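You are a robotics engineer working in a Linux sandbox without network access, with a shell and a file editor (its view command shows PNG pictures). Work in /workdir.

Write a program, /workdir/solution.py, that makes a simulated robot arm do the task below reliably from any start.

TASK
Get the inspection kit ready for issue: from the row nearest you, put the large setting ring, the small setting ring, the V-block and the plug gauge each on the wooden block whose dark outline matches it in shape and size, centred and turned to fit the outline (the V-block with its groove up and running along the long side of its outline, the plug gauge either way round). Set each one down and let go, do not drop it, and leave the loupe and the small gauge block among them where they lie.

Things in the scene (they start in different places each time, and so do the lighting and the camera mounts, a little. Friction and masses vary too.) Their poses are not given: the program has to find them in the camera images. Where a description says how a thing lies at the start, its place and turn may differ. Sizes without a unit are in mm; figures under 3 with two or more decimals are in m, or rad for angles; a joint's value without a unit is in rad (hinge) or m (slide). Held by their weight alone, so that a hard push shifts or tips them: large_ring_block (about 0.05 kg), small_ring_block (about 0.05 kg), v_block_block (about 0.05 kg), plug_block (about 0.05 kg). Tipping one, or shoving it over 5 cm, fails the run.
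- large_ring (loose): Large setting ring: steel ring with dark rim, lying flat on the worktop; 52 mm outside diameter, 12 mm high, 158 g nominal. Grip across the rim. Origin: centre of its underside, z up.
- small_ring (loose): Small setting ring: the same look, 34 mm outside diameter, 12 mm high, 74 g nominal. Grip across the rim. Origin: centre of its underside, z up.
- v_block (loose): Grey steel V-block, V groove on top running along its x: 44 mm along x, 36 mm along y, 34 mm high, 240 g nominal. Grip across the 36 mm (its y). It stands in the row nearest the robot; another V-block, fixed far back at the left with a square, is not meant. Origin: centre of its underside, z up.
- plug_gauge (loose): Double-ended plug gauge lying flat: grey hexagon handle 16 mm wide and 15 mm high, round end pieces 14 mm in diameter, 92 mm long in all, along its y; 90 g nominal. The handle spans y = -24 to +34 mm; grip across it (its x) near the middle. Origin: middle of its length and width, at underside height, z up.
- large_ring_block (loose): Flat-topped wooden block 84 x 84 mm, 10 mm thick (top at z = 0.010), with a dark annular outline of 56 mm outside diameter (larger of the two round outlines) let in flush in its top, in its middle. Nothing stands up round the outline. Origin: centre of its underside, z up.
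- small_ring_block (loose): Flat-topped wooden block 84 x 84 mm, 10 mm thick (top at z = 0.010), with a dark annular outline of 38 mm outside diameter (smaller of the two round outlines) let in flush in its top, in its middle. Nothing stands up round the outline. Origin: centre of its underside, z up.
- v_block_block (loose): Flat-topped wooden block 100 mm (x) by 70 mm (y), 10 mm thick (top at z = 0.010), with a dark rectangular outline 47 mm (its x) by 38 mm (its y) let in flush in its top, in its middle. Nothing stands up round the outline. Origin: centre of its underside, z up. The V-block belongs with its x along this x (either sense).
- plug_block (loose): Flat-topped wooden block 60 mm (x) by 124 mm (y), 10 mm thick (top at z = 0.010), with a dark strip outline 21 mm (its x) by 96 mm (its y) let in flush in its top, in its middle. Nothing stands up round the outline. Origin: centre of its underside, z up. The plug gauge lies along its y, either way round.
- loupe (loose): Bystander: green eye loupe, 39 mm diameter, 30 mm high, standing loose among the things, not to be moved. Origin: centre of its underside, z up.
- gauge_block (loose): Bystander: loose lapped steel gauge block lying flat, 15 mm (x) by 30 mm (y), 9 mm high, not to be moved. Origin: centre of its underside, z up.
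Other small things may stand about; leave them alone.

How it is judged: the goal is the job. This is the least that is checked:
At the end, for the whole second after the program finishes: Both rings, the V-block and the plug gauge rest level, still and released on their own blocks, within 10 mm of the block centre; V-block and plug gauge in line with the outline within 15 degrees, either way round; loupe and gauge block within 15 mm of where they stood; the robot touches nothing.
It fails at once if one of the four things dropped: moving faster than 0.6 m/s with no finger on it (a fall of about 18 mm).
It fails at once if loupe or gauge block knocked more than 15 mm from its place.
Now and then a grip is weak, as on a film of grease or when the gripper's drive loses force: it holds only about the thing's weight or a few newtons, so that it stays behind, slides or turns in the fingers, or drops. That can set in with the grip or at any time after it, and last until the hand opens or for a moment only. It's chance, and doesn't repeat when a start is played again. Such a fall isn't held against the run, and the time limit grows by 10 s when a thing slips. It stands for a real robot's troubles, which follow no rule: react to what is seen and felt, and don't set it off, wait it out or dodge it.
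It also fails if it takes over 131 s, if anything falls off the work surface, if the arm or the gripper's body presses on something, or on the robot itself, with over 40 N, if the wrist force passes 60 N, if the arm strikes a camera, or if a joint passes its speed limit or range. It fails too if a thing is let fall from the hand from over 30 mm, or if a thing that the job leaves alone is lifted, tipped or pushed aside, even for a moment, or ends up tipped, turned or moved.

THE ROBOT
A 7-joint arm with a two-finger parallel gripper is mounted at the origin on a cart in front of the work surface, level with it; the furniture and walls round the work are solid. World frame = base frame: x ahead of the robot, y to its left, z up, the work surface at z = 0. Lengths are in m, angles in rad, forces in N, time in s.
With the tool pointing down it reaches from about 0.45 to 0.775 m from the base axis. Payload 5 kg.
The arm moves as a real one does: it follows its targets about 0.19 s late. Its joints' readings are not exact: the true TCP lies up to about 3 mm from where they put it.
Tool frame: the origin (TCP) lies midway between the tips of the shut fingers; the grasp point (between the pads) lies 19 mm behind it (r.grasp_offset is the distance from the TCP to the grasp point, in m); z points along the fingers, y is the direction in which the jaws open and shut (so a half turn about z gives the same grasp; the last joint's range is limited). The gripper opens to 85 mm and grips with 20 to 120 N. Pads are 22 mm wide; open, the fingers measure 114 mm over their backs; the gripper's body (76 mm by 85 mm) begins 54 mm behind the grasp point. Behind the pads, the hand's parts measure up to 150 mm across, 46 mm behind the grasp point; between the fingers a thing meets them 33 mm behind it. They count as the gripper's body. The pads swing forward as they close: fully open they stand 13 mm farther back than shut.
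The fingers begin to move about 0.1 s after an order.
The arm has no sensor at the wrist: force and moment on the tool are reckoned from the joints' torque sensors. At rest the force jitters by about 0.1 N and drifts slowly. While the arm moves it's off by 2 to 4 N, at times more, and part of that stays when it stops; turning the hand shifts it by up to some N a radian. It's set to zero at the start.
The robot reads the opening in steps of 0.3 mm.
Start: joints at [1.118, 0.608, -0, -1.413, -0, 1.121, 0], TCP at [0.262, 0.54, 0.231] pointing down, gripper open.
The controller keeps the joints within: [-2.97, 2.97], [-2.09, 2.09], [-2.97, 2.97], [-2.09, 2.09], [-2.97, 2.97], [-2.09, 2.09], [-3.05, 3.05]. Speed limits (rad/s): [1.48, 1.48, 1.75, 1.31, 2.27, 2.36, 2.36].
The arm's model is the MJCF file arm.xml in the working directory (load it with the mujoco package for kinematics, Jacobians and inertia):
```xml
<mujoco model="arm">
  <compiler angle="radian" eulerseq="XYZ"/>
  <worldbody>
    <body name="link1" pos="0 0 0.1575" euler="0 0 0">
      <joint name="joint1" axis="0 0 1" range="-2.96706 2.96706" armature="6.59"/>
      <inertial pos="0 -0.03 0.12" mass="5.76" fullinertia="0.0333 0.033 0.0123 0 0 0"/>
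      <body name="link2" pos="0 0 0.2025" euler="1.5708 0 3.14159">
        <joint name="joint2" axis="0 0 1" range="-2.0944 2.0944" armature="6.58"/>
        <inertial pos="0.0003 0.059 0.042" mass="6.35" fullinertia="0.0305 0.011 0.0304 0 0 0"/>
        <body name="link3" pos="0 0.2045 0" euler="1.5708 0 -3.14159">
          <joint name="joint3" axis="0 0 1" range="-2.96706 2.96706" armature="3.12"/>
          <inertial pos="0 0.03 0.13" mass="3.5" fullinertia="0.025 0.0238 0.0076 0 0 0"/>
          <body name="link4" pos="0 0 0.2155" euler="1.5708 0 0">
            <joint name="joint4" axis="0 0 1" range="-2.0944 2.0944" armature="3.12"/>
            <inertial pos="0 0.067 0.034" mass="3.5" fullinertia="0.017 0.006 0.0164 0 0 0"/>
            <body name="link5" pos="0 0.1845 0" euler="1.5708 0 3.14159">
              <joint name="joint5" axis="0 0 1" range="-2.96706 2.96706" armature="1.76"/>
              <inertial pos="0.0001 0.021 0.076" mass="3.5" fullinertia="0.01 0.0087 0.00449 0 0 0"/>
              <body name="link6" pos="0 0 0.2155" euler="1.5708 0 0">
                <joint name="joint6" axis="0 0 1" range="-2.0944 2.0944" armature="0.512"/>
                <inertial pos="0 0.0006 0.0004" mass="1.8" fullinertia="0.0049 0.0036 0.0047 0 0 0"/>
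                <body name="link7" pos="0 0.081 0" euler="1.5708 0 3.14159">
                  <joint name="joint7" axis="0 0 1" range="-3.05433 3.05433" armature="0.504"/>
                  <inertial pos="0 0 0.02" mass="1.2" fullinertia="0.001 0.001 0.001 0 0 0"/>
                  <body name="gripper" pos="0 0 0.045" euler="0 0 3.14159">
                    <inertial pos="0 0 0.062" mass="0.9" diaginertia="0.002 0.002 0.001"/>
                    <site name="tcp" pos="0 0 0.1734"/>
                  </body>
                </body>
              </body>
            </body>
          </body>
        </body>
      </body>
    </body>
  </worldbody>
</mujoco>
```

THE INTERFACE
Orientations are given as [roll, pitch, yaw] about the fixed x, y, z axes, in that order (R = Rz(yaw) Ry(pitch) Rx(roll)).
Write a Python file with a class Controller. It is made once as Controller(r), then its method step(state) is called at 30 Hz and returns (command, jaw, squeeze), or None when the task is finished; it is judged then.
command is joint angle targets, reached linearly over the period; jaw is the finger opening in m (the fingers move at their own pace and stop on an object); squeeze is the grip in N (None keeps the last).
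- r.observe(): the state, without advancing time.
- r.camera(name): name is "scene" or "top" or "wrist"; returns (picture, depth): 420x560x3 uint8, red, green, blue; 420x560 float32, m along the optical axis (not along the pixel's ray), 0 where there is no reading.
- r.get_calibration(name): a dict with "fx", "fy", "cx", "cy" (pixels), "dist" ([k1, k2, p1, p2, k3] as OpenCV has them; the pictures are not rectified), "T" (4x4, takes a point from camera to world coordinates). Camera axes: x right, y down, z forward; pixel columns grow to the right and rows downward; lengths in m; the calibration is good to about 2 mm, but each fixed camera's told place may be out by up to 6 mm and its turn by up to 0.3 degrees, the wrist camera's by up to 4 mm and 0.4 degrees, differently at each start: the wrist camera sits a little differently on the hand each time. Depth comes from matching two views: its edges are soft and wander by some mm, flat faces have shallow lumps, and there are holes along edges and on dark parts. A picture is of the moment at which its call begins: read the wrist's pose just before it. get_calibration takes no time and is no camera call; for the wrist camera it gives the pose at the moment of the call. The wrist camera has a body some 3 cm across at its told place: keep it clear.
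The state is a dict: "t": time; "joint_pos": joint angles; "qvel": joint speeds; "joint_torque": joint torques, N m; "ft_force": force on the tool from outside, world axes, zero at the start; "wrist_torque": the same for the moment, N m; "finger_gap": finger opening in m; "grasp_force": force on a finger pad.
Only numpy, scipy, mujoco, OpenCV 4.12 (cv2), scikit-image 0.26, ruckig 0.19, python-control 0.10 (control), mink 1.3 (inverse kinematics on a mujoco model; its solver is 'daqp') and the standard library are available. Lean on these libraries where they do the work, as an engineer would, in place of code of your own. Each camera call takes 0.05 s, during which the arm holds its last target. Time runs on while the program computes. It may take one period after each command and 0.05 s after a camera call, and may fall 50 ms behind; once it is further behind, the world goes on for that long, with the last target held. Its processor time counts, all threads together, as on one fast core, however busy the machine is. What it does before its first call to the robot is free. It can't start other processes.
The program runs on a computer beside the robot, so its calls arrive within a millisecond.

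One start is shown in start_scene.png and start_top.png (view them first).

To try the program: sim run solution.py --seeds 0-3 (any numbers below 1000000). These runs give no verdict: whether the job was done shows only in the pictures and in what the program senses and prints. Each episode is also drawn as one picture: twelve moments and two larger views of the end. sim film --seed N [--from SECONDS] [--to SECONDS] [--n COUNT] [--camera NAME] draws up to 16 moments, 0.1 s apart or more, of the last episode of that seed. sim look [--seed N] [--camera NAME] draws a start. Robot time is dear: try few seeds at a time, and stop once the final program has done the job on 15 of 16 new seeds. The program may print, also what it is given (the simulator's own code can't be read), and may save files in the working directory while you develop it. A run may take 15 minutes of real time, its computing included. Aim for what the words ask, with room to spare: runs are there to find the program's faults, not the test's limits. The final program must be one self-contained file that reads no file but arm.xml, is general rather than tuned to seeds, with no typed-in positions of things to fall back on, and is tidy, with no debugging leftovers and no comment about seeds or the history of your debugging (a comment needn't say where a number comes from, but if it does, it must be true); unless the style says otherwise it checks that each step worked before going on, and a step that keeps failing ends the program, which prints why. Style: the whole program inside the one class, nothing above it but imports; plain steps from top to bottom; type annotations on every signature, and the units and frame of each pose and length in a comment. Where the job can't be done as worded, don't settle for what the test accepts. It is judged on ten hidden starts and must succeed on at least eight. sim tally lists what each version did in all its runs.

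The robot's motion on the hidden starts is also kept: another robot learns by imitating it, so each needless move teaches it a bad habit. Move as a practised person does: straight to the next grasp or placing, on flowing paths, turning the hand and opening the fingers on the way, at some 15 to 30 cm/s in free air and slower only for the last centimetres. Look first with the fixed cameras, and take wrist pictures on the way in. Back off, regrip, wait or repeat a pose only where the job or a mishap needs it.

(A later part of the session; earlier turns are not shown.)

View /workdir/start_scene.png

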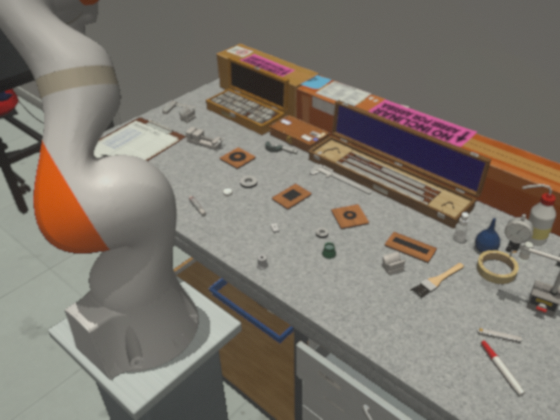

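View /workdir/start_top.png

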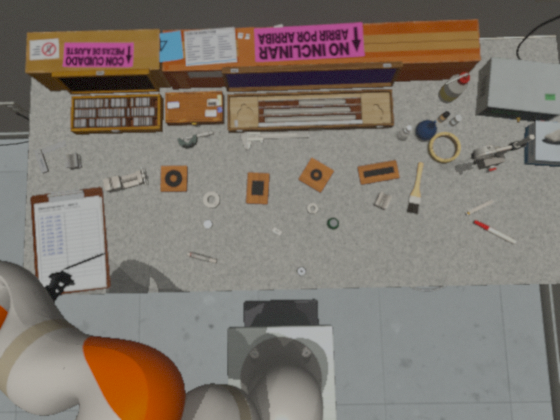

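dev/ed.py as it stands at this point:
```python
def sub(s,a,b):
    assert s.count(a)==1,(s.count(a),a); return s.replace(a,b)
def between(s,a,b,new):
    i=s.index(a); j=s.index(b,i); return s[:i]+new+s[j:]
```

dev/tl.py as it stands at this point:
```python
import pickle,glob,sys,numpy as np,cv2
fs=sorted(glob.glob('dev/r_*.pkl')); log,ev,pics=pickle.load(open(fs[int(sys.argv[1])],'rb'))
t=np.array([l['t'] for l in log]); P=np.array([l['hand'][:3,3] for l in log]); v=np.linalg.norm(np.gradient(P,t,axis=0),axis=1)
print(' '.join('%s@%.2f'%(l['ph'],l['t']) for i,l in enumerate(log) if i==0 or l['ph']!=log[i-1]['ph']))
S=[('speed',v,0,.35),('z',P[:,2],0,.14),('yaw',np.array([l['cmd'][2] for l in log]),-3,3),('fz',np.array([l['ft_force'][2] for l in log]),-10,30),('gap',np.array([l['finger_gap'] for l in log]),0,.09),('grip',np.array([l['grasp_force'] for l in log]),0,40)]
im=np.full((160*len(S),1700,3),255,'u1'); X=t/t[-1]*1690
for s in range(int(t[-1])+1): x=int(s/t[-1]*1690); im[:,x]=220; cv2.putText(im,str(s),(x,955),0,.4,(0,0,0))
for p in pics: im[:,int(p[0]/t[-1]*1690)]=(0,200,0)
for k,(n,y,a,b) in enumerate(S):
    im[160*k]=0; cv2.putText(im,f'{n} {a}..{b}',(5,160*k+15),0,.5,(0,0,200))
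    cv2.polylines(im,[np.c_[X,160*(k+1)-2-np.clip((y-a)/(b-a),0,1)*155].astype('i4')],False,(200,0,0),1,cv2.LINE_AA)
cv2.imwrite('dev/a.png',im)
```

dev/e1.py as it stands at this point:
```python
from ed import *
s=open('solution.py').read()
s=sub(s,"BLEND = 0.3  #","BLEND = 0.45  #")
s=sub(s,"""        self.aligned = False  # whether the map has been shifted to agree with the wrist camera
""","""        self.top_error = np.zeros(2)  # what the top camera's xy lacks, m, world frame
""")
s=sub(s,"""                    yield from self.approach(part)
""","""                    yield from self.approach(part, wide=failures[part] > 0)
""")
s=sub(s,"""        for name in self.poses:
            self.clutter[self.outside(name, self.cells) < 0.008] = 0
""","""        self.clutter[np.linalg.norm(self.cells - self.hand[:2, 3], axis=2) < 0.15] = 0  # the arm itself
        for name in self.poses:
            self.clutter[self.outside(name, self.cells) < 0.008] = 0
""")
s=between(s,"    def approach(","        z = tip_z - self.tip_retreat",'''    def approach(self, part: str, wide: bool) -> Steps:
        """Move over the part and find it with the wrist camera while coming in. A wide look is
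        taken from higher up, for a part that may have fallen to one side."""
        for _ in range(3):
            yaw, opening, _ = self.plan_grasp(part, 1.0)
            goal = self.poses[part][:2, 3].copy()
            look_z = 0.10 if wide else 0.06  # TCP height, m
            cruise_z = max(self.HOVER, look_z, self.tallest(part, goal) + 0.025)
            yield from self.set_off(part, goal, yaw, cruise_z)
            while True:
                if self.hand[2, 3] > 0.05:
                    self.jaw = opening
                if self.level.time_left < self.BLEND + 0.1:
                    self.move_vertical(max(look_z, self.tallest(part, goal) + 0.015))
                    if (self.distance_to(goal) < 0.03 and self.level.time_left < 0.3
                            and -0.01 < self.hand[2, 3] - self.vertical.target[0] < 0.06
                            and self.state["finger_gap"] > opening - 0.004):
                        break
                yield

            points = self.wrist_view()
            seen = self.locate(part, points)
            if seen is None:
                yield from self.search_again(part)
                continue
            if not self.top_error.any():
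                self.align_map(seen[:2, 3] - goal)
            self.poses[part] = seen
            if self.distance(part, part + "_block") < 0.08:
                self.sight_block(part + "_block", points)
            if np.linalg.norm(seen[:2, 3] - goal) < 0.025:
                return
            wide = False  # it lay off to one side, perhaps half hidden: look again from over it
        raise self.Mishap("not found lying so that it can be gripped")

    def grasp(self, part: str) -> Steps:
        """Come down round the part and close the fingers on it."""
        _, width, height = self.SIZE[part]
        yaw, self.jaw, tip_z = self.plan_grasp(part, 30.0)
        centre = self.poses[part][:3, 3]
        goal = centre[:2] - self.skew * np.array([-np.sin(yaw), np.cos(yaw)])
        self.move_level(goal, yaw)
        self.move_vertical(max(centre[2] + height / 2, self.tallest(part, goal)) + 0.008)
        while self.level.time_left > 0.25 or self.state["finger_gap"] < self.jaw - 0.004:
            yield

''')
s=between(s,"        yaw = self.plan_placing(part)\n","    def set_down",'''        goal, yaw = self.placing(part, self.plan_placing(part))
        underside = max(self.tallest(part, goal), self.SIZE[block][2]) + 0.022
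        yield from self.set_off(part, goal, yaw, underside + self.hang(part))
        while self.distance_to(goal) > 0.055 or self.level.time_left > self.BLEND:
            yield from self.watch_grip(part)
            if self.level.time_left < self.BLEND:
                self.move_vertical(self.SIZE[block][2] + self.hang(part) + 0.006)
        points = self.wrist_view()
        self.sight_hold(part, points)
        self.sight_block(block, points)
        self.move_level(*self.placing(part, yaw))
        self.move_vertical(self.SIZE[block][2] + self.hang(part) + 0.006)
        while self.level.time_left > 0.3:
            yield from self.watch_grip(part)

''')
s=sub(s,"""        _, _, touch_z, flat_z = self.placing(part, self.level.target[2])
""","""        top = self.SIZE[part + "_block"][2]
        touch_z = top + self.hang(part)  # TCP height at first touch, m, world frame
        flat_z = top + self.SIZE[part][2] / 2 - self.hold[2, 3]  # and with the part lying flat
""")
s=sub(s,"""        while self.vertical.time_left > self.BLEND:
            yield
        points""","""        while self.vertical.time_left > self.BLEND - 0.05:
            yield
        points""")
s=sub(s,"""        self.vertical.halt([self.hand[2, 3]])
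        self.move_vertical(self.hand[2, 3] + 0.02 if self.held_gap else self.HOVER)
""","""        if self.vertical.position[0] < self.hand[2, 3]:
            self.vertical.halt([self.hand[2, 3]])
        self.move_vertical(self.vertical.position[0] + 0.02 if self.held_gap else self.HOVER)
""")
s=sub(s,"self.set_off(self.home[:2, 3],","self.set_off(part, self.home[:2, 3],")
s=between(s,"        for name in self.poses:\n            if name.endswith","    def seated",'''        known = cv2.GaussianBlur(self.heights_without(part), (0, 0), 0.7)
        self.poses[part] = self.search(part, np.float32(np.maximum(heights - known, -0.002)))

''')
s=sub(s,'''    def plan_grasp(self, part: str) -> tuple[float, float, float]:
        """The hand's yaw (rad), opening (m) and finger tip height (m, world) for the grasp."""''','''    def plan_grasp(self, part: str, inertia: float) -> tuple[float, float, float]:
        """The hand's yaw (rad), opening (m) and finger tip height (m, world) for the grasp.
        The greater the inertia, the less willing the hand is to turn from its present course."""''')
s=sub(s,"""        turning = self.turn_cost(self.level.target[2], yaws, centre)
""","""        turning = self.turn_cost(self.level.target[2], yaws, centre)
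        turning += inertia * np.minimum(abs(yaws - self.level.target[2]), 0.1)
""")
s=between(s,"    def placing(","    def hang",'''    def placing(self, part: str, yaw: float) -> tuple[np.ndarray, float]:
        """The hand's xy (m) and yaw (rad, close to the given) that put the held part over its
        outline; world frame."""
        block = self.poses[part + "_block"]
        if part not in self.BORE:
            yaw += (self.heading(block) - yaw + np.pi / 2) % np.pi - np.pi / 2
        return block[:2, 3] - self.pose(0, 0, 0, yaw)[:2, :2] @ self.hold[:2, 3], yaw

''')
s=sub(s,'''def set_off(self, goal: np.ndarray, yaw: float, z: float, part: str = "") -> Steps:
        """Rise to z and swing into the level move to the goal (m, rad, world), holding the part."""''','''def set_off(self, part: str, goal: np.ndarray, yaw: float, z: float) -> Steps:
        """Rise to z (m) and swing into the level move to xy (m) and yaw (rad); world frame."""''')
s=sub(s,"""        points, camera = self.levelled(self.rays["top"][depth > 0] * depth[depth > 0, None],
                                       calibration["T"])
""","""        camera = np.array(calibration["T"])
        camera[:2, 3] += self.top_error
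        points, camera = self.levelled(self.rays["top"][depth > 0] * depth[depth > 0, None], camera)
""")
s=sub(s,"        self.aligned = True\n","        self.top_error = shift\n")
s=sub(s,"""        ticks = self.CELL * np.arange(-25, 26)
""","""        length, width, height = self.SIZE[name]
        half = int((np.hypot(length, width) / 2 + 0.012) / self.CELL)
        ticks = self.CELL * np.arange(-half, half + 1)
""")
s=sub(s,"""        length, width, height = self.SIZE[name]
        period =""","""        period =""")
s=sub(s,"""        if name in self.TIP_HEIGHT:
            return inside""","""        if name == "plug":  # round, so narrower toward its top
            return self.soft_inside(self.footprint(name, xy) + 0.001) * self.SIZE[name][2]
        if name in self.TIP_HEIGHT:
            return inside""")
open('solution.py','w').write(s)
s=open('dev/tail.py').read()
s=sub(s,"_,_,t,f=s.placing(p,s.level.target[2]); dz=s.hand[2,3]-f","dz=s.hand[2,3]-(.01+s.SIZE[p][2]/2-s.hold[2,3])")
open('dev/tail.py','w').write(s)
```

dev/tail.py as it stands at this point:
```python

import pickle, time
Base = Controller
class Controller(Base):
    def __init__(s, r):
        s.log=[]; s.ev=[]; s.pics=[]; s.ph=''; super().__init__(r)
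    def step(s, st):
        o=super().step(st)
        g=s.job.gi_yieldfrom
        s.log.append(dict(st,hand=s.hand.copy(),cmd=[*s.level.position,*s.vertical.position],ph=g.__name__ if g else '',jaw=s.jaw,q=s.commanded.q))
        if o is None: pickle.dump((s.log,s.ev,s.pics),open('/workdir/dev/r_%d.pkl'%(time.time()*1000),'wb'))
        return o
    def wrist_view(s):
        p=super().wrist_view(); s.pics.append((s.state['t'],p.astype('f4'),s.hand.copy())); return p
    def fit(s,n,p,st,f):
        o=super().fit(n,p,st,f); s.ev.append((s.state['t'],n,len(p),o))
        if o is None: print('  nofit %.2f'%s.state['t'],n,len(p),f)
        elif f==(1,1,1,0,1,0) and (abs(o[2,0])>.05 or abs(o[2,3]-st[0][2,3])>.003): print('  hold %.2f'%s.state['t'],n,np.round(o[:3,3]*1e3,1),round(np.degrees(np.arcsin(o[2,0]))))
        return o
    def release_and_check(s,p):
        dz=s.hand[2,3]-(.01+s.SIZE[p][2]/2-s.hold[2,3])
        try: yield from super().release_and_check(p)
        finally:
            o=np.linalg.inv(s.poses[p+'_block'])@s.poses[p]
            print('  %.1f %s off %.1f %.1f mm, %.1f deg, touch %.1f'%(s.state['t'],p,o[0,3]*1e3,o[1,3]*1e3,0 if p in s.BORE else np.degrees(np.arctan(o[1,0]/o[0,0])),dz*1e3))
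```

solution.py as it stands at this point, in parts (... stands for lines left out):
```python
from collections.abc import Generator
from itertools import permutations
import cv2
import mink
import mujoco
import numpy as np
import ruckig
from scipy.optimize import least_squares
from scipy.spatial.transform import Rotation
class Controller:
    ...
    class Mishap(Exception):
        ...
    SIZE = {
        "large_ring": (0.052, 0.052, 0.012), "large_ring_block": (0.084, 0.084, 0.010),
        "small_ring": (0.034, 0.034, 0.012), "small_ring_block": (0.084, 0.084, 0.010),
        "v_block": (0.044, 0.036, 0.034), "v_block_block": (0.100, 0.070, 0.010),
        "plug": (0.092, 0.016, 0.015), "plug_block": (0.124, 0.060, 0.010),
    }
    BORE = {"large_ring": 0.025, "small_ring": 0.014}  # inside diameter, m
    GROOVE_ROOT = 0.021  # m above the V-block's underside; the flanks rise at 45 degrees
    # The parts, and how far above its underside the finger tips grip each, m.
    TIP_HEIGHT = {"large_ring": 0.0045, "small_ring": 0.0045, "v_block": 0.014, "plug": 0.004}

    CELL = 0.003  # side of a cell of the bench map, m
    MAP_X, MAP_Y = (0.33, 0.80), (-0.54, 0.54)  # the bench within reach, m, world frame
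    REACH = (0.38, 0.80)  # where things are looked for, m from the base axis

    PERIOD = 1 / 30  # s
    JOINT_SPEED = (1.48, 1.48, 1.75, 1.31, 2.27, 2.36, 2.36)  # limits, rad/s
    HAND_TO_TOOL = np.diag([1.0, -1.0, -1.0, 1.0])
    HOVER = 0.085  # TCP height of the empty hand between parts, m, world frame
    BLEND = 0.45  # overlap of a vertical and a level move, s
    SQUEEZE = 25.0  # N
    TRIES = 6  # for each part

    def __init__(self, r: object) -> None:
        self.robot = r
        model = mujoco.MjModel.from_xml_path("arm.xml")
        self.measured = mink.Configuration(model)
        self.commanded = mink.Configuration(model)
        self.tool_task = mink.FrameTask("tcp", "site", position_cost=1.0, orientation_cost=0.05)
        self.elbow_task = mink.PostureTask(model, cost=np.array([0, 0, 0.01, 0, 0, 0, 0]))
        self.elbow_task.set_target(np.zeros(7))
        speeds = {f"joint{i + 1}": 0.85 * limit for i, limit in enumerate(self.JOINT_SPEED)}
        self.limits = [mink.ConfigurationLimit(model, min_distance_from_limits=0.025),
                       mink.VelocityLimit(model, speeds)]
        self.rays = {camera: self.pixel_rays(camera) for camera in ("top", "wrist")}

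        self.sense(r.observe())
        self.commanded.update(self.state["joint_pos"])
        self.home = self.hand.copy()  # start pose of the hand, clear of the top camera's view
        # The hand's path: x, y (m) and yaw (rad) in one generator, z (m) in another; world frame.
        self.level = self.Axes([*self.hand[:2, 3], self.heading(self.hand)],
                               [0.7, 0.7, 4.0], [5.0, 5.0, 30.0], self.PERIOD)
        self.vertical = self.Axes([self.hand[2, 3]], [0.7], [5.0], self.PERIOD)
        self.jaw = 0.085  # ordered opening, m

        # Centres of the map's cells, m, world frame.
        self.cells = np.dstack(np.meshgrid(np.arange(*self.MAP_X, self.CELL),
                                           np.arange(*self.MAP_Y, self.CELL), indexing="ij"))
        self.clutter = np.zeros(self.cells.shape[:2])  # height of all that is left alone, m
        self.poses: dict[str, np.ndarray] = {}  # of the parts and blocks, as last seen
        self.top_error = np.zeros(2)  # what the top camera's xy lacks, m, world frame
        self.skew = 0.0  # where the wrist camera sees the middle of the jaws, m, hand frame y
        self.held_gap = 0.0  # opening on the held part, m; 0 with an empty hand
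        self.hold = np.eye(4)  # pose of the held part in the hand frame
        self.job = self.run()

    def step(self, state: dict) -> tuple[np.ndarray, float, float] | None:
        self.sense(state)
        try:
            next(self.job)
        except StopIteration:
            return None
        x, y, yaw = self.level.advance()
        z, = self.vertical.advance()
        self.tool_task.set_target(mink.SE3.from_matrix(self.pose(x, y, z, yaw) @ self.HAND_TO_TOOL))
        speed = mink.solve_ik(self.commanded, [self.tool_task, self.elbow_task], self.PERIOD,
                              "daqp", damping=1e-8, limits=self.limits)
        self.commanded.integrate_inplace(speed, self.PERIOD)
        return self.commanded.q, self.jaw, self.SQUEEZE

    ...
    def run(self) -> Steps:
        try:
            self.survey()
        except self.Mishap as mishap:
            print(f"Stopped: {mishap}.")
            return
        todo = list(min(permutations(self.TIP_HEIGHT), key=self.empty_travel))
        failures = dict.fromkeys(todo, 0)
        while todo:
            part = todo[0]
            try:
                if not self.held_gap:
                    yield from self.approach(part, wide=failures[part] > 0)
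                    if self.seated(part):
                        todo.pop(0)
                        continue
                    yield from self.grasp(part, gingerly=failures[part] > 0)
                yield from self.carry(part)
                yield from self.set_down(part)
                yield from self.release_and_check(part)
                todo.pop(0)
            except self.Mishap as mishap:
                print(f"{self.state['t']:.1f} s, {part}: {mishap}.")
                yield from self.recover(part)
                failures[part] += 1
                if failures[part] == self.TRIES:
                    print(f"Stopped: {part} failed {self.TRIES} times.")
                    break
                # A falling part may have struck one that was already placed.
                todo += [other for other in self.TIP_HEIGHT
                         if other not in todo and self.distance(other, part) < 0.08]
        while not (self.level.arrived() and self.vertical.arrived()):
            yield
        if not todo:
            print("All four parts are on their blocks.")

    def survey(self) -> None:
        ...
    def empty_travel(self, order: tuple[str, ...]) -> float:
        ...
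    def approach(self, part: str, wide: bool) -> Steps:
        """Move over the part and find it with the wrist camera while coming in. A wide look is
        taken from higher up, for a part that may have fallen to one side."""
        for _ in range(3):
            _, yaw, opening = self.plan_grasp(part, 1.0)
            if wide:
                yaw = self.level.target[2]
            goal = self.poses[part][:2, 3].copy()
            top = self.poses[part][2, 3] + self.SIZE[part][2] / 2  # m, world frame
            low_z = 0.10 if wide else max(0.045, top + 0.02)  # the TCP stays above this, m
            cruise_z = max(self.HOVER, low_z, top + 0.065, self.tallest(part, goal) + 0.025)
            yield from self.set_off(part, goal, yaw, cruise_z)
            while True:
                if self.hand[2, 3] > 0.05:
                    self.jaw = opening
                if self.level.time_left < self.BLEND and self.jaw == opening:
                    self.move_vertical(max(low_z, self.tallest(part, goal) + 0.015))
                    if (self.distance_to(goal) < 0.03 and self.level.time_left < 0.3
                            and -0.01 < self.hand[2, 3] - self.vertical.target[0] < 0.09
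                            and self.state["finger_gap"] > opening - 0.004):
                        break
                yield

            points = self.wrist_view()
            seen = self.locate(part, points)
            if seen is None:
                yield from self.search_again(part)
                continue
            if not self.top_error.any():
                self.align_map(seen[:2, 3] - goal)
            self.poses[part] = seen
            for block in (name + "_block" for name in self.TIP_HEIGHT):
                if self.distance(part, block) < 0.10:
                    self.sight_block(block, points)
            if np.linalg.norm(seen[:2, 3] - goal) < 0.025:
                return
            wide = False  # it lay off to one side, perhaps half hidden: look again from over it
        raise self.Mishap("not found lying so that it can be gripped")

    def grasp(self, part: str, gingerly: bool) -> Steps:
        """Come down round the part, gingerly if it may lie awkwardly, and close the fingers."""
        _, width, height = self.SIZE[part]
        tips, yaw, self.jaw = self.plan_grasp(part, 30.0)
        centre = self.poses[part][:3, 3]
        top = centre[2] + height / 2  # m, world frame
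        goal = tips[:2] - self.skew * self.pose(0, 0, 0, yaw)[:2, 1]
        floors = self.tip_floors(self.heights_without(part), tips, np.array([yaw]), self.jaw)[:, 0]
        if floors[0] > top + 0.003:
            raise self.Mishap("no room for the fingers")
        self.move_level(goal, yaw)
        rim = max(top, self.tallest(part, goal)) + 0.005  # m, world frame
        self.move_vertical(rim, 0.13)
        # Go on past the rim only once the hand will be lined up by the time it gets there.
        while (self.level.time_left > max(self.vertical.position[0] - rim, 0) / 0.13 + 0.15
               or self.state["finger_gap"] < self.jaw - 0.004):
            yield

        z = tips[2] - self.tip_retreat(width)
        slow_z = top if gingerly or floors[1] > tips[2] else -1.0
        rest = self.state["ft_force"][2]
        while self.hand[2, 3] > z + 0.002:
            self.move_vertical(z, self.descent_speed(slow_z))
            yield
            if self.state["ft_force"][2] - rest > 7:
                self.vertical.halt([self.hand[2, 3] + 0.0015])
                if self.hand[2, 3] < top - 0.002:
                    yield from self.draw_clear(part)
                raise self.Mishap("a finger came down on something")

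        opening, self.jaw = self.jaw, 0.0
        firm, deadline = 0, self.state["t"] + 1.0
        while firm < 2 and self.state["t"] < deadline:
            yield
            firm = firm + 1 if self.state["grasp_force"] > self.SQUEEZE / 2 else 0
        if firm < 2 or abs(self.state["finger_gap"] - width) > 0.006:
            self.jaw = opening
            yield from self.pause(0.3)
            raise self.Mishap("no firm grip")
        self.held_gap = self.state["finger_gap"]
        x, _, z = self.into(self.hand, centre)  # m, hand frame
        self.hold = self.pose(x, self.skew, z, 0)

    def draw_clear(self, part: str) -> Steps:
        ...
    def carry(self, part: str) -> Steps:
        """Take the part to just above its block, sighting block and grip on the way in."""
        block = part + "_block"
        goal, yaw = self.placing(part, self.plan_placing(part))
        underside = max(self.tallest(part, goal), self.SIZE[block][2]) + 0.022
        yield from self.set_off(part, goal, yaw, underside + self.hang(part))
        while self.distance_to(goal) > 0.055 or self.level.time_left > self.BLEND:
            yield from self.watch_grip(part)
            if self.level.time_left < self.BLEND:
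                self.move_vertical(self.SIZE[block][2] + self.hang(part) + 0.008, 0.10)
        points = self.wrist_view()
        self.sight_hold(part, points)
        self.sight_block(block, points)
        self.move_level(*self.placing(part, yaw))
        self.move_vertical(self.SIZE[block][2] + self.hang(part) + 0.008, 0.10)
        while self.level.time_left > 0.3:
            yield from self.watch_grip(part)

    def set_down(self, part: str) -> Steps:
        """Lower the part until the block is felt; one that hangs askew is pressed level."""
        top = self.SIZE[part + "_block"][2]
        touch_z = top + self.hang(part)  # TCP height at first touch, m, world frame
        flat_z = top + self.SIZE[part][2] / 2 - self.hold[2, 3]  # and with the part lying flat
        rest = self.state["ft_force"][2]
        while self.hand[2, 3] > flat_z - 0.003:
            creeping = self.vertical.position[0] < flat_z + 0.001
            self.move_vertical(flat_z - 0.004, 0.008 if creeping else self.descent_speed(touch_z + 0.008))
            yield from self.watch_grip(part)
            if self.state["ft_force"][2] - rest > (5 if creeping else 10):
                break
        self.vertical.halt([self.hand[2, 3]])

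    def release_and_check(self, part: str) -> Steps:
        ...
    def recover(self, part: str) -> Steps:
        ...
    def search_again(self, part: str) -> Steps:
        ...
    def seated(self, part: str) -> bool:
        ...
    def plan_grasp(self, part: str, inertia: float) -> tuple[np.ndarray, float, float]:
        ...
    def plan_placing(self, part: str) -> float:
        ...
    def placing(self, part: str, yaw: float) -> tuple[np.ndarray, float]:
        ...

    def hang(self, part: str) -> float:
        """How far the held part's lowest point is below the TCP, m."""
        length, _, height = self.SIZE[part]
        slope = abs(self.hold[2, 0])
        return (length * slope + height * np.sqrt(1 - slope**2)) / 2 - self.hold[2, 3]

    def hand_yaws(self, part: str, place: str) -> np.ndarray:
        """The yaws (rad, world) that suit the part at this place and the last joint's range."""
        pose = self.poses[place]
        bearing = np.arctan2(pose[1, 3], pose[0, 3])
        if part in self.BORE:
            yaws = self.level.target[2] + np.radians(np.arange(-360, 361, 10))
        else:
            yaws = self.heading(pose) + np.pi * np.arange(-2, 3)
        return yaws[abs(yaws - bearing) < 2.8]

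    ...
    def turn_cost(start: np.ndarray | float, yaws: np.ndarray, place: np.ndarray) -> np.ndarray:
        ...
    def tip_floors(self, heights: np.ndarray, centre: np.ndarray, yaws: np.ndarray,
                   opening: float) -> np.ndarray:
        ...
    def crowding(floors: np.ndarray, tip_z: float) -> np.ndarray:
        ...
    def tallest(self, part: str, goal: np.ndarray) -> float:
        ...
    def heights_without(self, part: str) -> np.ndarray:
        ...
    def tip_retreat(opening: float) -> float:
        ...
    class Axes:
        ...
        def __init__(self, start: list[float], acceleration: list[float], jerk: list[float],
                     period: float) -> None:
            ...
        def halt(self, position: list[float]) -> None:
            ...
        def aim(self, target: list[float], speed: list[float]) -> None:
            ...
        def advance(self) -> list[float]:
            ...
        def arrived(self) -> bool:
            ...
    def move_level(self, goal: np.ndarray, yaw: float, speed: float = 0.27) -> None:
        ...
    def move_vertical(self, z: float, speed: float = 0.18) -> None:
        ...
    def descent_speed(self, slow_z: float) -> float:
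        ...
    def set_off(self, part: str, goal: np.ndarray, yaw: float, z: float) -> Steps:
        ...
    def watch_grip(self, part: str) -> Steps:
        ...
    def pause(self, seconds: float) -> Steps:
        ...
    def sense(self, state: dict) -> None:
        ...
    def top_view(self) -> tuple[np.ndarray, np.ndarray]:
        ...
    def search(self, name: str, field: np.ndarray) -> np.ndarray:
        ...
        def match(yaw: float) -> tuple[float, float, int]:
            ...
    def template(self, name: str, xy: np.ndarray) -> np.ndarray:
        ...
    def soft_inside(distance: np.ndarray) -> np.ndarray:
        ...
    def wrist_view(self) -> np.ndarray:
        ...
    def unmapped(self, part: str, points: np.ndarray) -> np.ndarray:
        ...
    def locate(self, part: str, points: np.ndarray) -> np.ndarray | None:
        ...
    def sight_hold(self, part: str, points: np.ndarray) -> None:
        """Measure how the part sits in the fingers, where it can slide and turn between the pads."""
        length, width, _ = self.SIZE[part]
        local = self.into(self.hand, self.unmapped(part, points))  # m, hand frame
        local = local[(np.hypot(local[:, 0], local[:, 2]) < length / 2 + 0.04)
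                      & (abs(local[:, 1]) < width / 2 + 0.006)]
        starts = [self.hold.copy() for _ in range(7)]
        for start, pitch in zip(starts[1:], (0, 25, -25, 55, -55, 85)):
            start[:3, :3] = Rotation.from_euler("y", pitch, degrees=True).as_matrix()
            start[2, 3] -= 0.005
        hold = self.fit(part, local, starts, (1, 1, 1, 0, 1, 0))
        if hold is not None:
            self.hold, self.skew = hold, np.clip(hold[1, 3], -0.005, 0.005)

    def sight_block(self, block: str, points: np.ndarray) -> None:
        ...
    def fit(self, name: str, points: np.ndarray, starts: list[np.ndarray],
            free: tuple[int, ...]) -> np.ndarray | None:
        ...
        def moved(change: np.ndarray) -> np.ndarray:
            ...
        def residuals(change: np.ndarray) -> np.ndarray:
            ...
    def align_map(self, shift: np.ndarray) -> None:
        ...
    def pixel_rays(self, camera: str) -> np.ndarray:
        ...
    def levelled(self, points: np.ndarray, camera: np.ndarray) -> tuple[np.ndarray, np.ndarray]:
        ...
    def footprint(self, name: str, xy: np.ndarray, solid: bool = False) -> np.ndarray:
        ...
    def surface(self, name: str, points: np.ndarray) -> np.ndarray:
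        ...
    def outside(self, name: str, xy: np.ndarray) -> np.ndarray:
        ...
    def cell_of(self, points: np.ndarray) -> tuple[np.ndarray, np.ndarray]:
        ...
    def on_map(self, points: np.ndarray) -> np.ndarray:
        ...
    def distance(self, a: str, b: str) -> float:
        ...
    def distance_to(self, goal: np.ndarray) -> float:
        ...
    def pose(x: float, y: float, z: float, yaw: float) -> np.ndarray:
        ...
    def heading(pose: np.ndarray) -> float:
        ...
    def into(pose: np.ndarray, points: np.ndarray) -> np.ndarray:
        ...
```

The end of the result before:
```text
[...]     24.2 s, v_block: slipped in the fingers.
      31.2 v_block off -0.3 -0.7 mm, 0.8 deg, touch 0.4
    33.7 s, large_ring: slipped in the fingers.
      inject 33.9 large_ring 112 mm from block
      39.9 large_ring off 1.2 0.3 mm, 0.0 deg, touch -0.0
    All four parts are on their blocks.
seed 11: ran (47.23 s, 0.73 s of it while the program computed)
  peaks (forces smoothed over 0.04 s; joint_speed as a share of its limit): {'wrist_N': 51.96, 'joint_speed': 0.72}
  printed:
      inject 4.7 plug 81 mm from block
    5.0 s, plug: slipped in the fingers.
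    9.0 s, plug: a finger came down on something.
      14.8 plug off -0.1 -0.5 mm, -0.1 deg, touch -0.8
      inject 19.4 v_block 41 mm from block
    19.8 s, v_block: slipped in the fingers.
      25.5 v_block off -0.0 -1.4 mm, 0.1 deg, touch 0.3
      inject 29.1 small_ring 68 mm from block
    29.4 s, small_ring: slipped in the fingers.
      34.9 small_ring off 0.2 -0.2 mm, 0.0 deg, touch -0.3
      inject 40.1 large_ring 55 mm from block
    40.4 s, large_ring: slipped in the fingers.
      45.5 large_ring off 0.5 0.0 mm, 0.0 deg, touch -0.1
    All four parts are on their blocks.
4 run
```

```bash
cd /workdir; cat > dev/pk.py <<'E'
import pickle,glob,numpy as np,sys
np.set_printoptions(precision=1,suppress=True)
for f in sorted(glob.glob('dev/r_*.pkl'))[-int(sys.argv[1]):]:
    log,ev,pics=pickle.load(open(f,'rb')); F=np.array([np.linalg.norm(l['ft_force']) for l in log]); i=F.argmax(); print(f,log[-1]['t'])
    if F[i]>30:
        for l in log[i-9:i+6]: print('%.2f'%l['t'],l['ph'],'cmd %.1f z %.1f'%(l['cmd'][3]*1e3,l['hand'][2,3]*1e3),l['ft_force'],'%.1f %.1f'%(l['finger_gap']*1e3,l['grasp_force']))
        for e in ev:
            if 41<e[0]<45 and e[1]=='v_block' and e[3] is not None: print(e[0],e[3].round(3)*100)
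E
python dev/pk.py 4;  sim film --seed 9 --from 41.5 --to 46.5 --n 9 --camera wrist; sim film --seed 11 --from 7 --to 11 --n 9 --camera wrist; python -c "
import cv2,glob,os,numpy as np
f=sorted(glob.glob('pics/part*'),key=os.path.getmtime)[-2:]; I=[cv2.imread(x) for x in f]; cv2.imwrite('dev/a.png',np.vstack(I[:2]))"
```

View /workdir/dev/a.png

```text
dev/r_1799224326382.pkl 40.3333
dev/r_1799224341784.pkl 45.9333
19.47 carry cmd 45.1 z 45.0 [-1.9  0.3 -1.3] 35.5 25.2
19.50 carry cmd 45.1 z 45.0 [-1.5  0.8 -1.3] 35.5 25.2
19.58 carry cmd 44.9 z 45.1 [-1.3  0.8  1.3] 39.7 0.0
19.62 carry cmd 44.3 z 45.1 [-1.8  0.6  0.5] 39.7 0.0
19.65 carry cmd 43.1 z 45.1 [-2.3  0.7  0.3] 39.7 0.0
19.68 carry cmd 41.5 z 45.1 [-1.8 -0.4 -0.5] 39.7 0.0
19.72 carry cmd 39.6 z 45.0 [-2.4  0.9  1.4] 35.9 0.0
19.75 recover cmd 49.7 z 44.7 [-6.2  3.8  9.7] 31.4 5.1
19.78 recover cmd 49.9 z 44.5 [-10.9   5.   57.4] 27.9 27.3
19.82 recover cmd 50.5 z 44.4 [-13.1   4.6  63.8] 27.9 32.3
19.85 recover cmd 51.6 z 44.8 [-8.9  2.4 41.1] 25.9 20.5
19.88 recover cmd 53.4 z 45.6 [-1.5 -1.2  0.3] 20.4 0.3
19.92 recover cmd 55.7 z 46.3 [-2.1  1.  -0.2] 14.8 0.0
19.95 recover cmd 58.2 z 47.3 [-1.8  0.8 -1. ] 9.7 0.0
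19.98 approach cmd 60.9 z 48.5 [-1.4  1.2 -0.2] 4.1 0.0
dev/r_1799224354081.pkl 45.2667
dev/r_1799224357460.pkl 51.7667
19.88 grasp cmd 10.5 z 14.8 [-5.7 -1.6 -0.3] 35.9 0.0
19.92 grasp cmd 9.8 z 14.1 [-5.9 -1.7 -0.2] 35.9 0.0
19.95 grasp cmd 9.2 z 13.5 [-5.9 -0.8 -0.5] 35.9 0.0
19.98 grasp cmd 8.5 z 12.9 [-5.8 -0.2 -0.2] 35.9 0.0
20.02 grasp cmd 7.9 z 12.2 [-5.9 -0.5 -0.2] 35.9 0.0
20.05 grasp cmd 7.6 z 11.5 [-5.9 -0.3 -0.1] 35.9 0.0
20.08 grasp cmd 7.5 z 10.9 [-6.  -1.1  0.1] 35.9 0.0
20.12 grasp cmd 11.8 z 10.3 [-7.3 -1.  15.2] 35.9 8.4
20.15 grasp cmd 11.8 z 10.0 [-13.6  -1.3  35.6] 35.9 18.1
20.18 grasp cmd 11.8 z 9.9 [-16.2  -1.6  43.8] 35.9 22.3
20.22 grasp cmd 11.8 z 10.0 [-15.2  -1.5  31.4] 35.9 15.9
20.25 grasp cmd 11.8 z 10.3 [-9.8 -1.4 14.7] 35.9 7.5
20.28 grasp cmd 11.8 z 10.5 [-6.  -0.9  1.7] 35.9 0.9
20.32 grasp cmd 11.8 z 10.7 [-5.5 -0.5 -0.3] 35.9 0.0
20.35 grasp cmd 11.8 z 10.9 [-5.5 -0.9 -0.6] 35.9 0.0
41.5833 [[ 93.   35.  -11.1  55.3]
 [-36.7  88.7 -28.   27.9]
 [  0.   30.2  95.3   2.2]
 [  0.    0.    0.  100. ]]
41.8667 [[ 92.8  35.  -12.5  55.4]
 [-37.2  88.3 -28.6  27.9]
 [  1.1  31.2  95.    2.2]
 [  0.    0.    0.  100. ]]
picture: /workdir/pics/part_5_9.png
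picture: /workdir/pics/part_6_11.png
```

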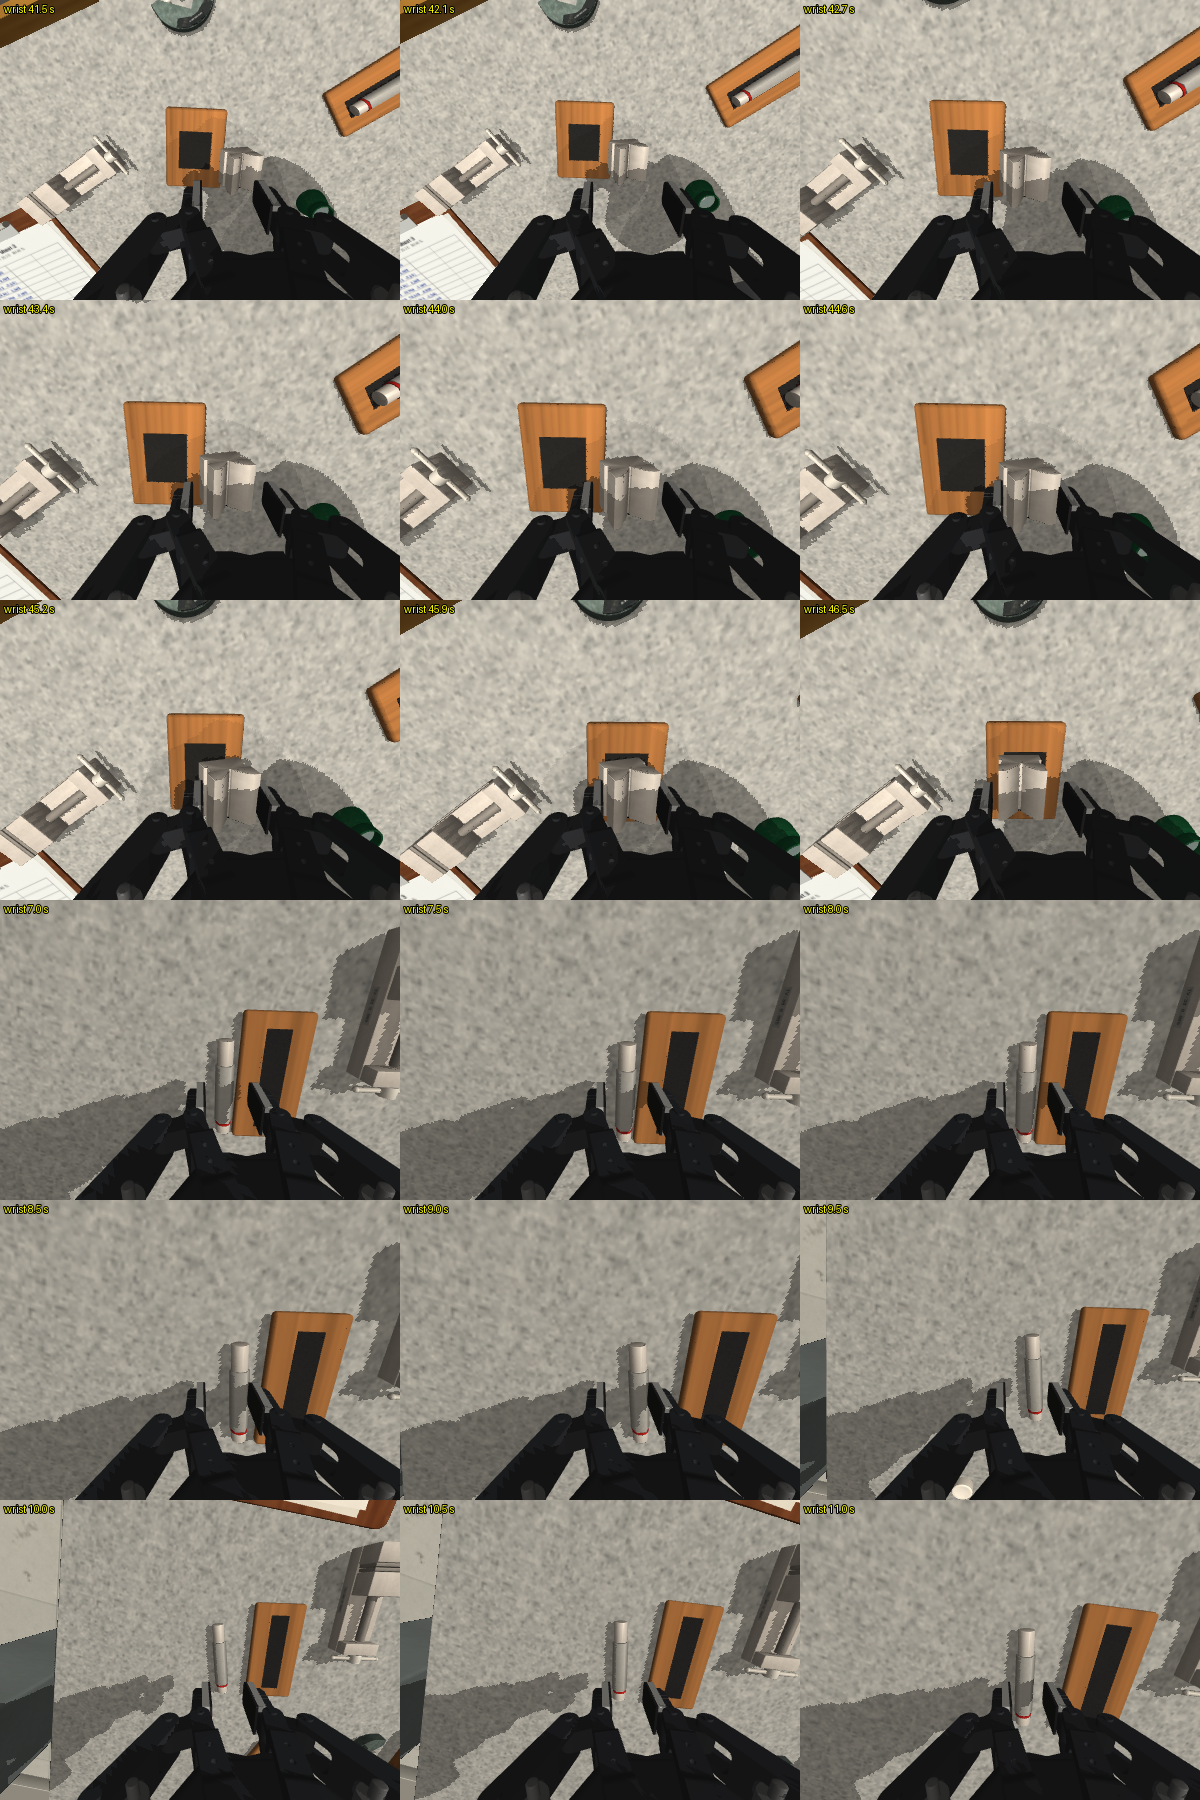

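```bash
cd /workdir; cat > dev/e5.py <<'E'
from ed import *
s=open('solution.py').read()
s=sub(s,'"v_block": 0.014','"v_block": 0.017')
s=sub(s,"self.SIZE[block][2]) + 0.022","self.SIZE[block][2]) + 0.023")
s=sub(s,"""    TRIES = 6  # for each part
""","""    TRIES = 6  # for each part
    TIME_LIMIT = 128.0  # s
""")
s=sub(s,"""        self.sense(state)
        try:
""","""        self.sense(state)
        if state["t"] > self.TIME_LIMIT:
            print("Stopped: out of time.")
            return None
        try:
""")
s=sub(s,"""        self.job = self.run()
""","""        self.hold_seen = False  # whether the wrist camera has confirmed that pose
        self.job = self.run()
""")
s=sub(s,"""                todo += [other for other in self.TIP_HEIGHT
                         if other not in todo and self.distance(other, part) < 0.08]
""","""                spot, radius = self.poses[part][:2, 3], self.SIZE[part][1] / 2 + 0.02
                todo += [other for other in self.TIP_HEIGHT
                         if other not in todo and self.outside(other, spot) < radius]
""")
s=sub(s,"""            _, yaw, opening = self.plan_grasp(part, 1.0)
            if wide:
                yaw = self.level.target[2]
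            goal = self.poses[part][:2, 3].copy()
""","""            goal = self.poses[part][:2, 3].copy()
            if not self.REACH[0] <= np.linalg.norm(goal) <= self.REACH[1]:
                raise self.Mishap("out of reach")
            _, yaw, opening = self.plan_grasp(part, 1.0)
            if wide:
                yaw = self.level.target[2]
""")
s=sub(s,"""        rest = self.state["ft_force"][2]
        while self.hand[2, 3] > flat_z - 0.003:""","""        slow_z = touch_z + (0.008 if self.hold_seen else 0.03)
        rest = self.state["ft_force"][2]
        while self.hand[2, 3] > flat_z - 0.003:""")
s=sub(s,"self.descent_speed(touch_z + 0.008)","self.descent_speed(slow_z)")
s=between(s,"        length, _, height = self.SIZE[part]\n        slope","\n    def hand_yaws","        return abs(self.hold[2, :3]) @ self.SIZE[part] / 2 - self.hold[2, 3]\n")
s=sub(s,"""        hold = self.fit(part, local, starts, (1, 1, 1, 0, 1, 0))
        if hold is not None:
""","""        hold = self.fit(part, local, starts, (1, 1, 1, part != "plug", 1, 0))
        self.hold_seen = hold is not None
        if self.hold_seen:
""")
s=sub(s,"""        """+'''"""Measure how the part sits in the fingers, where it can slide and turn between the pads."""''','''        """Measure how the part sits in the fingers, where it may have slid or tilted."""''')
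open('solution.py','w').write(s)
s=open('dev/tail.py').read()
s=sub(s,"f==(1,1,1,0,1,0)","f[2]==1 and f[5]==0")
open('dev/tail.py','w').write(s)
E
python dev/e5.py;cat solution.py dev/tail.py > dev/dbg.py; sim run dev/dbg.py --seeds 20-25 | grep -v drawn; python dev/tl.py -1
```

View /workdir/dev/a.png

```text
seed 20: ran (29.33 s, 0.73 s of it while the program computed)
  peaks (forces smoothed over 0.04 s; joint_speed as a share of its limit): {'wrist_N': 16.13, 'joint_speed': 0.64}
  printed:
    4.0 s, large_ring: slipped in the fingers.
      10.8 large_ring off 0.6 0.5 mm, 0.0 deg, touch -0.0
      16.4 small_ring off 0.0 -0.5 mm, 0.0 deg, touch -0.3
      22.2 plug off 0.4 -0.8 mm, 0.8 deg, touch 0.2
      27.6 v_block off 0.4 0.1 mm, 0.6 deg, touch 0.2
    All four parts are on their blocks.
seed 21: ran (27.95 s, 0.77 s of it while the program computed)
  peaks (forces smoothed over 0.04 s; joint_speed as a share of its limit): {'wrist_N': 16.82, 'joint_speed': 0.66}
  printed:
      8.2 plug off 0.7 0.1 mm, 1.2 deg, touch 0.0
      14.5 v_block off 0.0 0.5 mm, 0.2 deg, touch 0.2
      20.8 small_ring off 0.6 0.0 mm, 0.0 deg, touch -0.1
      26.2 large_ring off 0.5 -0.6 mm, 0.0 deg, touch -0.1
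    All four parts are on their blocks.
seed 22: ran (26.66 s, 0.71 s of it while the program computed)
  peaks (forces smoothed over 0.04 s; joint_speed as a share of its limit): {'wrist_N': 18.41, 'joint_speed': 0.7}
  printed:
      8.0 small_ring off 0.2 -0.5 mm, 0.0 deg, touch 0.1
      14.5 plug off 0.4 0.3 mm, 0.2 deg, touch 0.2
      19.9 v_block off -0.8 0.7 mm, 0.6 deg, touch 0.6
      24.9 large_ring off -0.5 0.2 mm, 0.0 deg, touch 0.1
    All four parts are on their blocks.
seed 23: ran (29.27 s, 0.69 s of it while the program computed)
  peaks (forces smoothed over 0.04 s; joint_speed as a share of its limit): {'wrist_N': 15.86, 'joint_speed': 0.65}
  printed:
      7.7 plug off 0.6 -0.1 mm, 1.2 deg, touch -0.1
      14.4 v_block off -0.1 0.3 mm, 0.0 deg, touch 0.5
      22.0 large_ring off -0.2 0.8 mm, 0.0 deg, touch -0.0
      27.5 small_ring off 0.2 0.9 mm, 0.0 deg, touch -0.2
    All four parts are on their blocks.
seed 24: ran (25.76 s, 0.68 s of it while the program computed)
  peaks (forces smoothed over 0.04 s; joint_speed as a share of its limit): {'wrist_N': 16.27, 'joint_speed': 0.69}
  printed:
      6.4 large_ring off 0.9 0.0 mm, 0.0 deg, touch -0.1
      12.0 v_block off -0.0 0.1 mm, -0.8 deg, touch 0.2
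      17.0 small_ring off -0.1 0.2 mm, 0.0 deg, touch -0.1
      24.0 plug off 0.2 1.0 mm, 1.2 deg, touch -0.1
    All four parts are on their blocks.
seed 25: ran (28.26 s, 0.64 s of it while the program computed)
  peaks (forces smoothed over 0.04 s; joint_speed as a share of its limit): {'wrist_N': 15.84, 'joint_speed': 0.66}
  printed:
      7.0 v_block off 0.6 0.3 mm, 0.7 deg, touch -0.2
      11.9 large_ring off 1.2 -0.4 mm, 0.0 deg, touch -0.4
      19.7 small_ring off -0.8 0.5 mm, 0.0 deg, touch -0.4
      26.5 plug off 0.4 0.5 mm, 1.0 deg, touch -0.0
    All four parts are on their blocks.
6 run
approach@0.00 grasp@2.36 carry@3.61 set_down@5.21 release_and_check@6.49 approach@7.03 grasp@7.88 carry@9.03 set_down@10.18 release_and_check@11.31 approach@11.91 grasp@13.39 carry@14.57 set_down@17.41 release_and_check@19.09 approach@19.66 grasp@21.01 carry@22.16 set_down@24.68 release_and_check@25.94 @26.51
```

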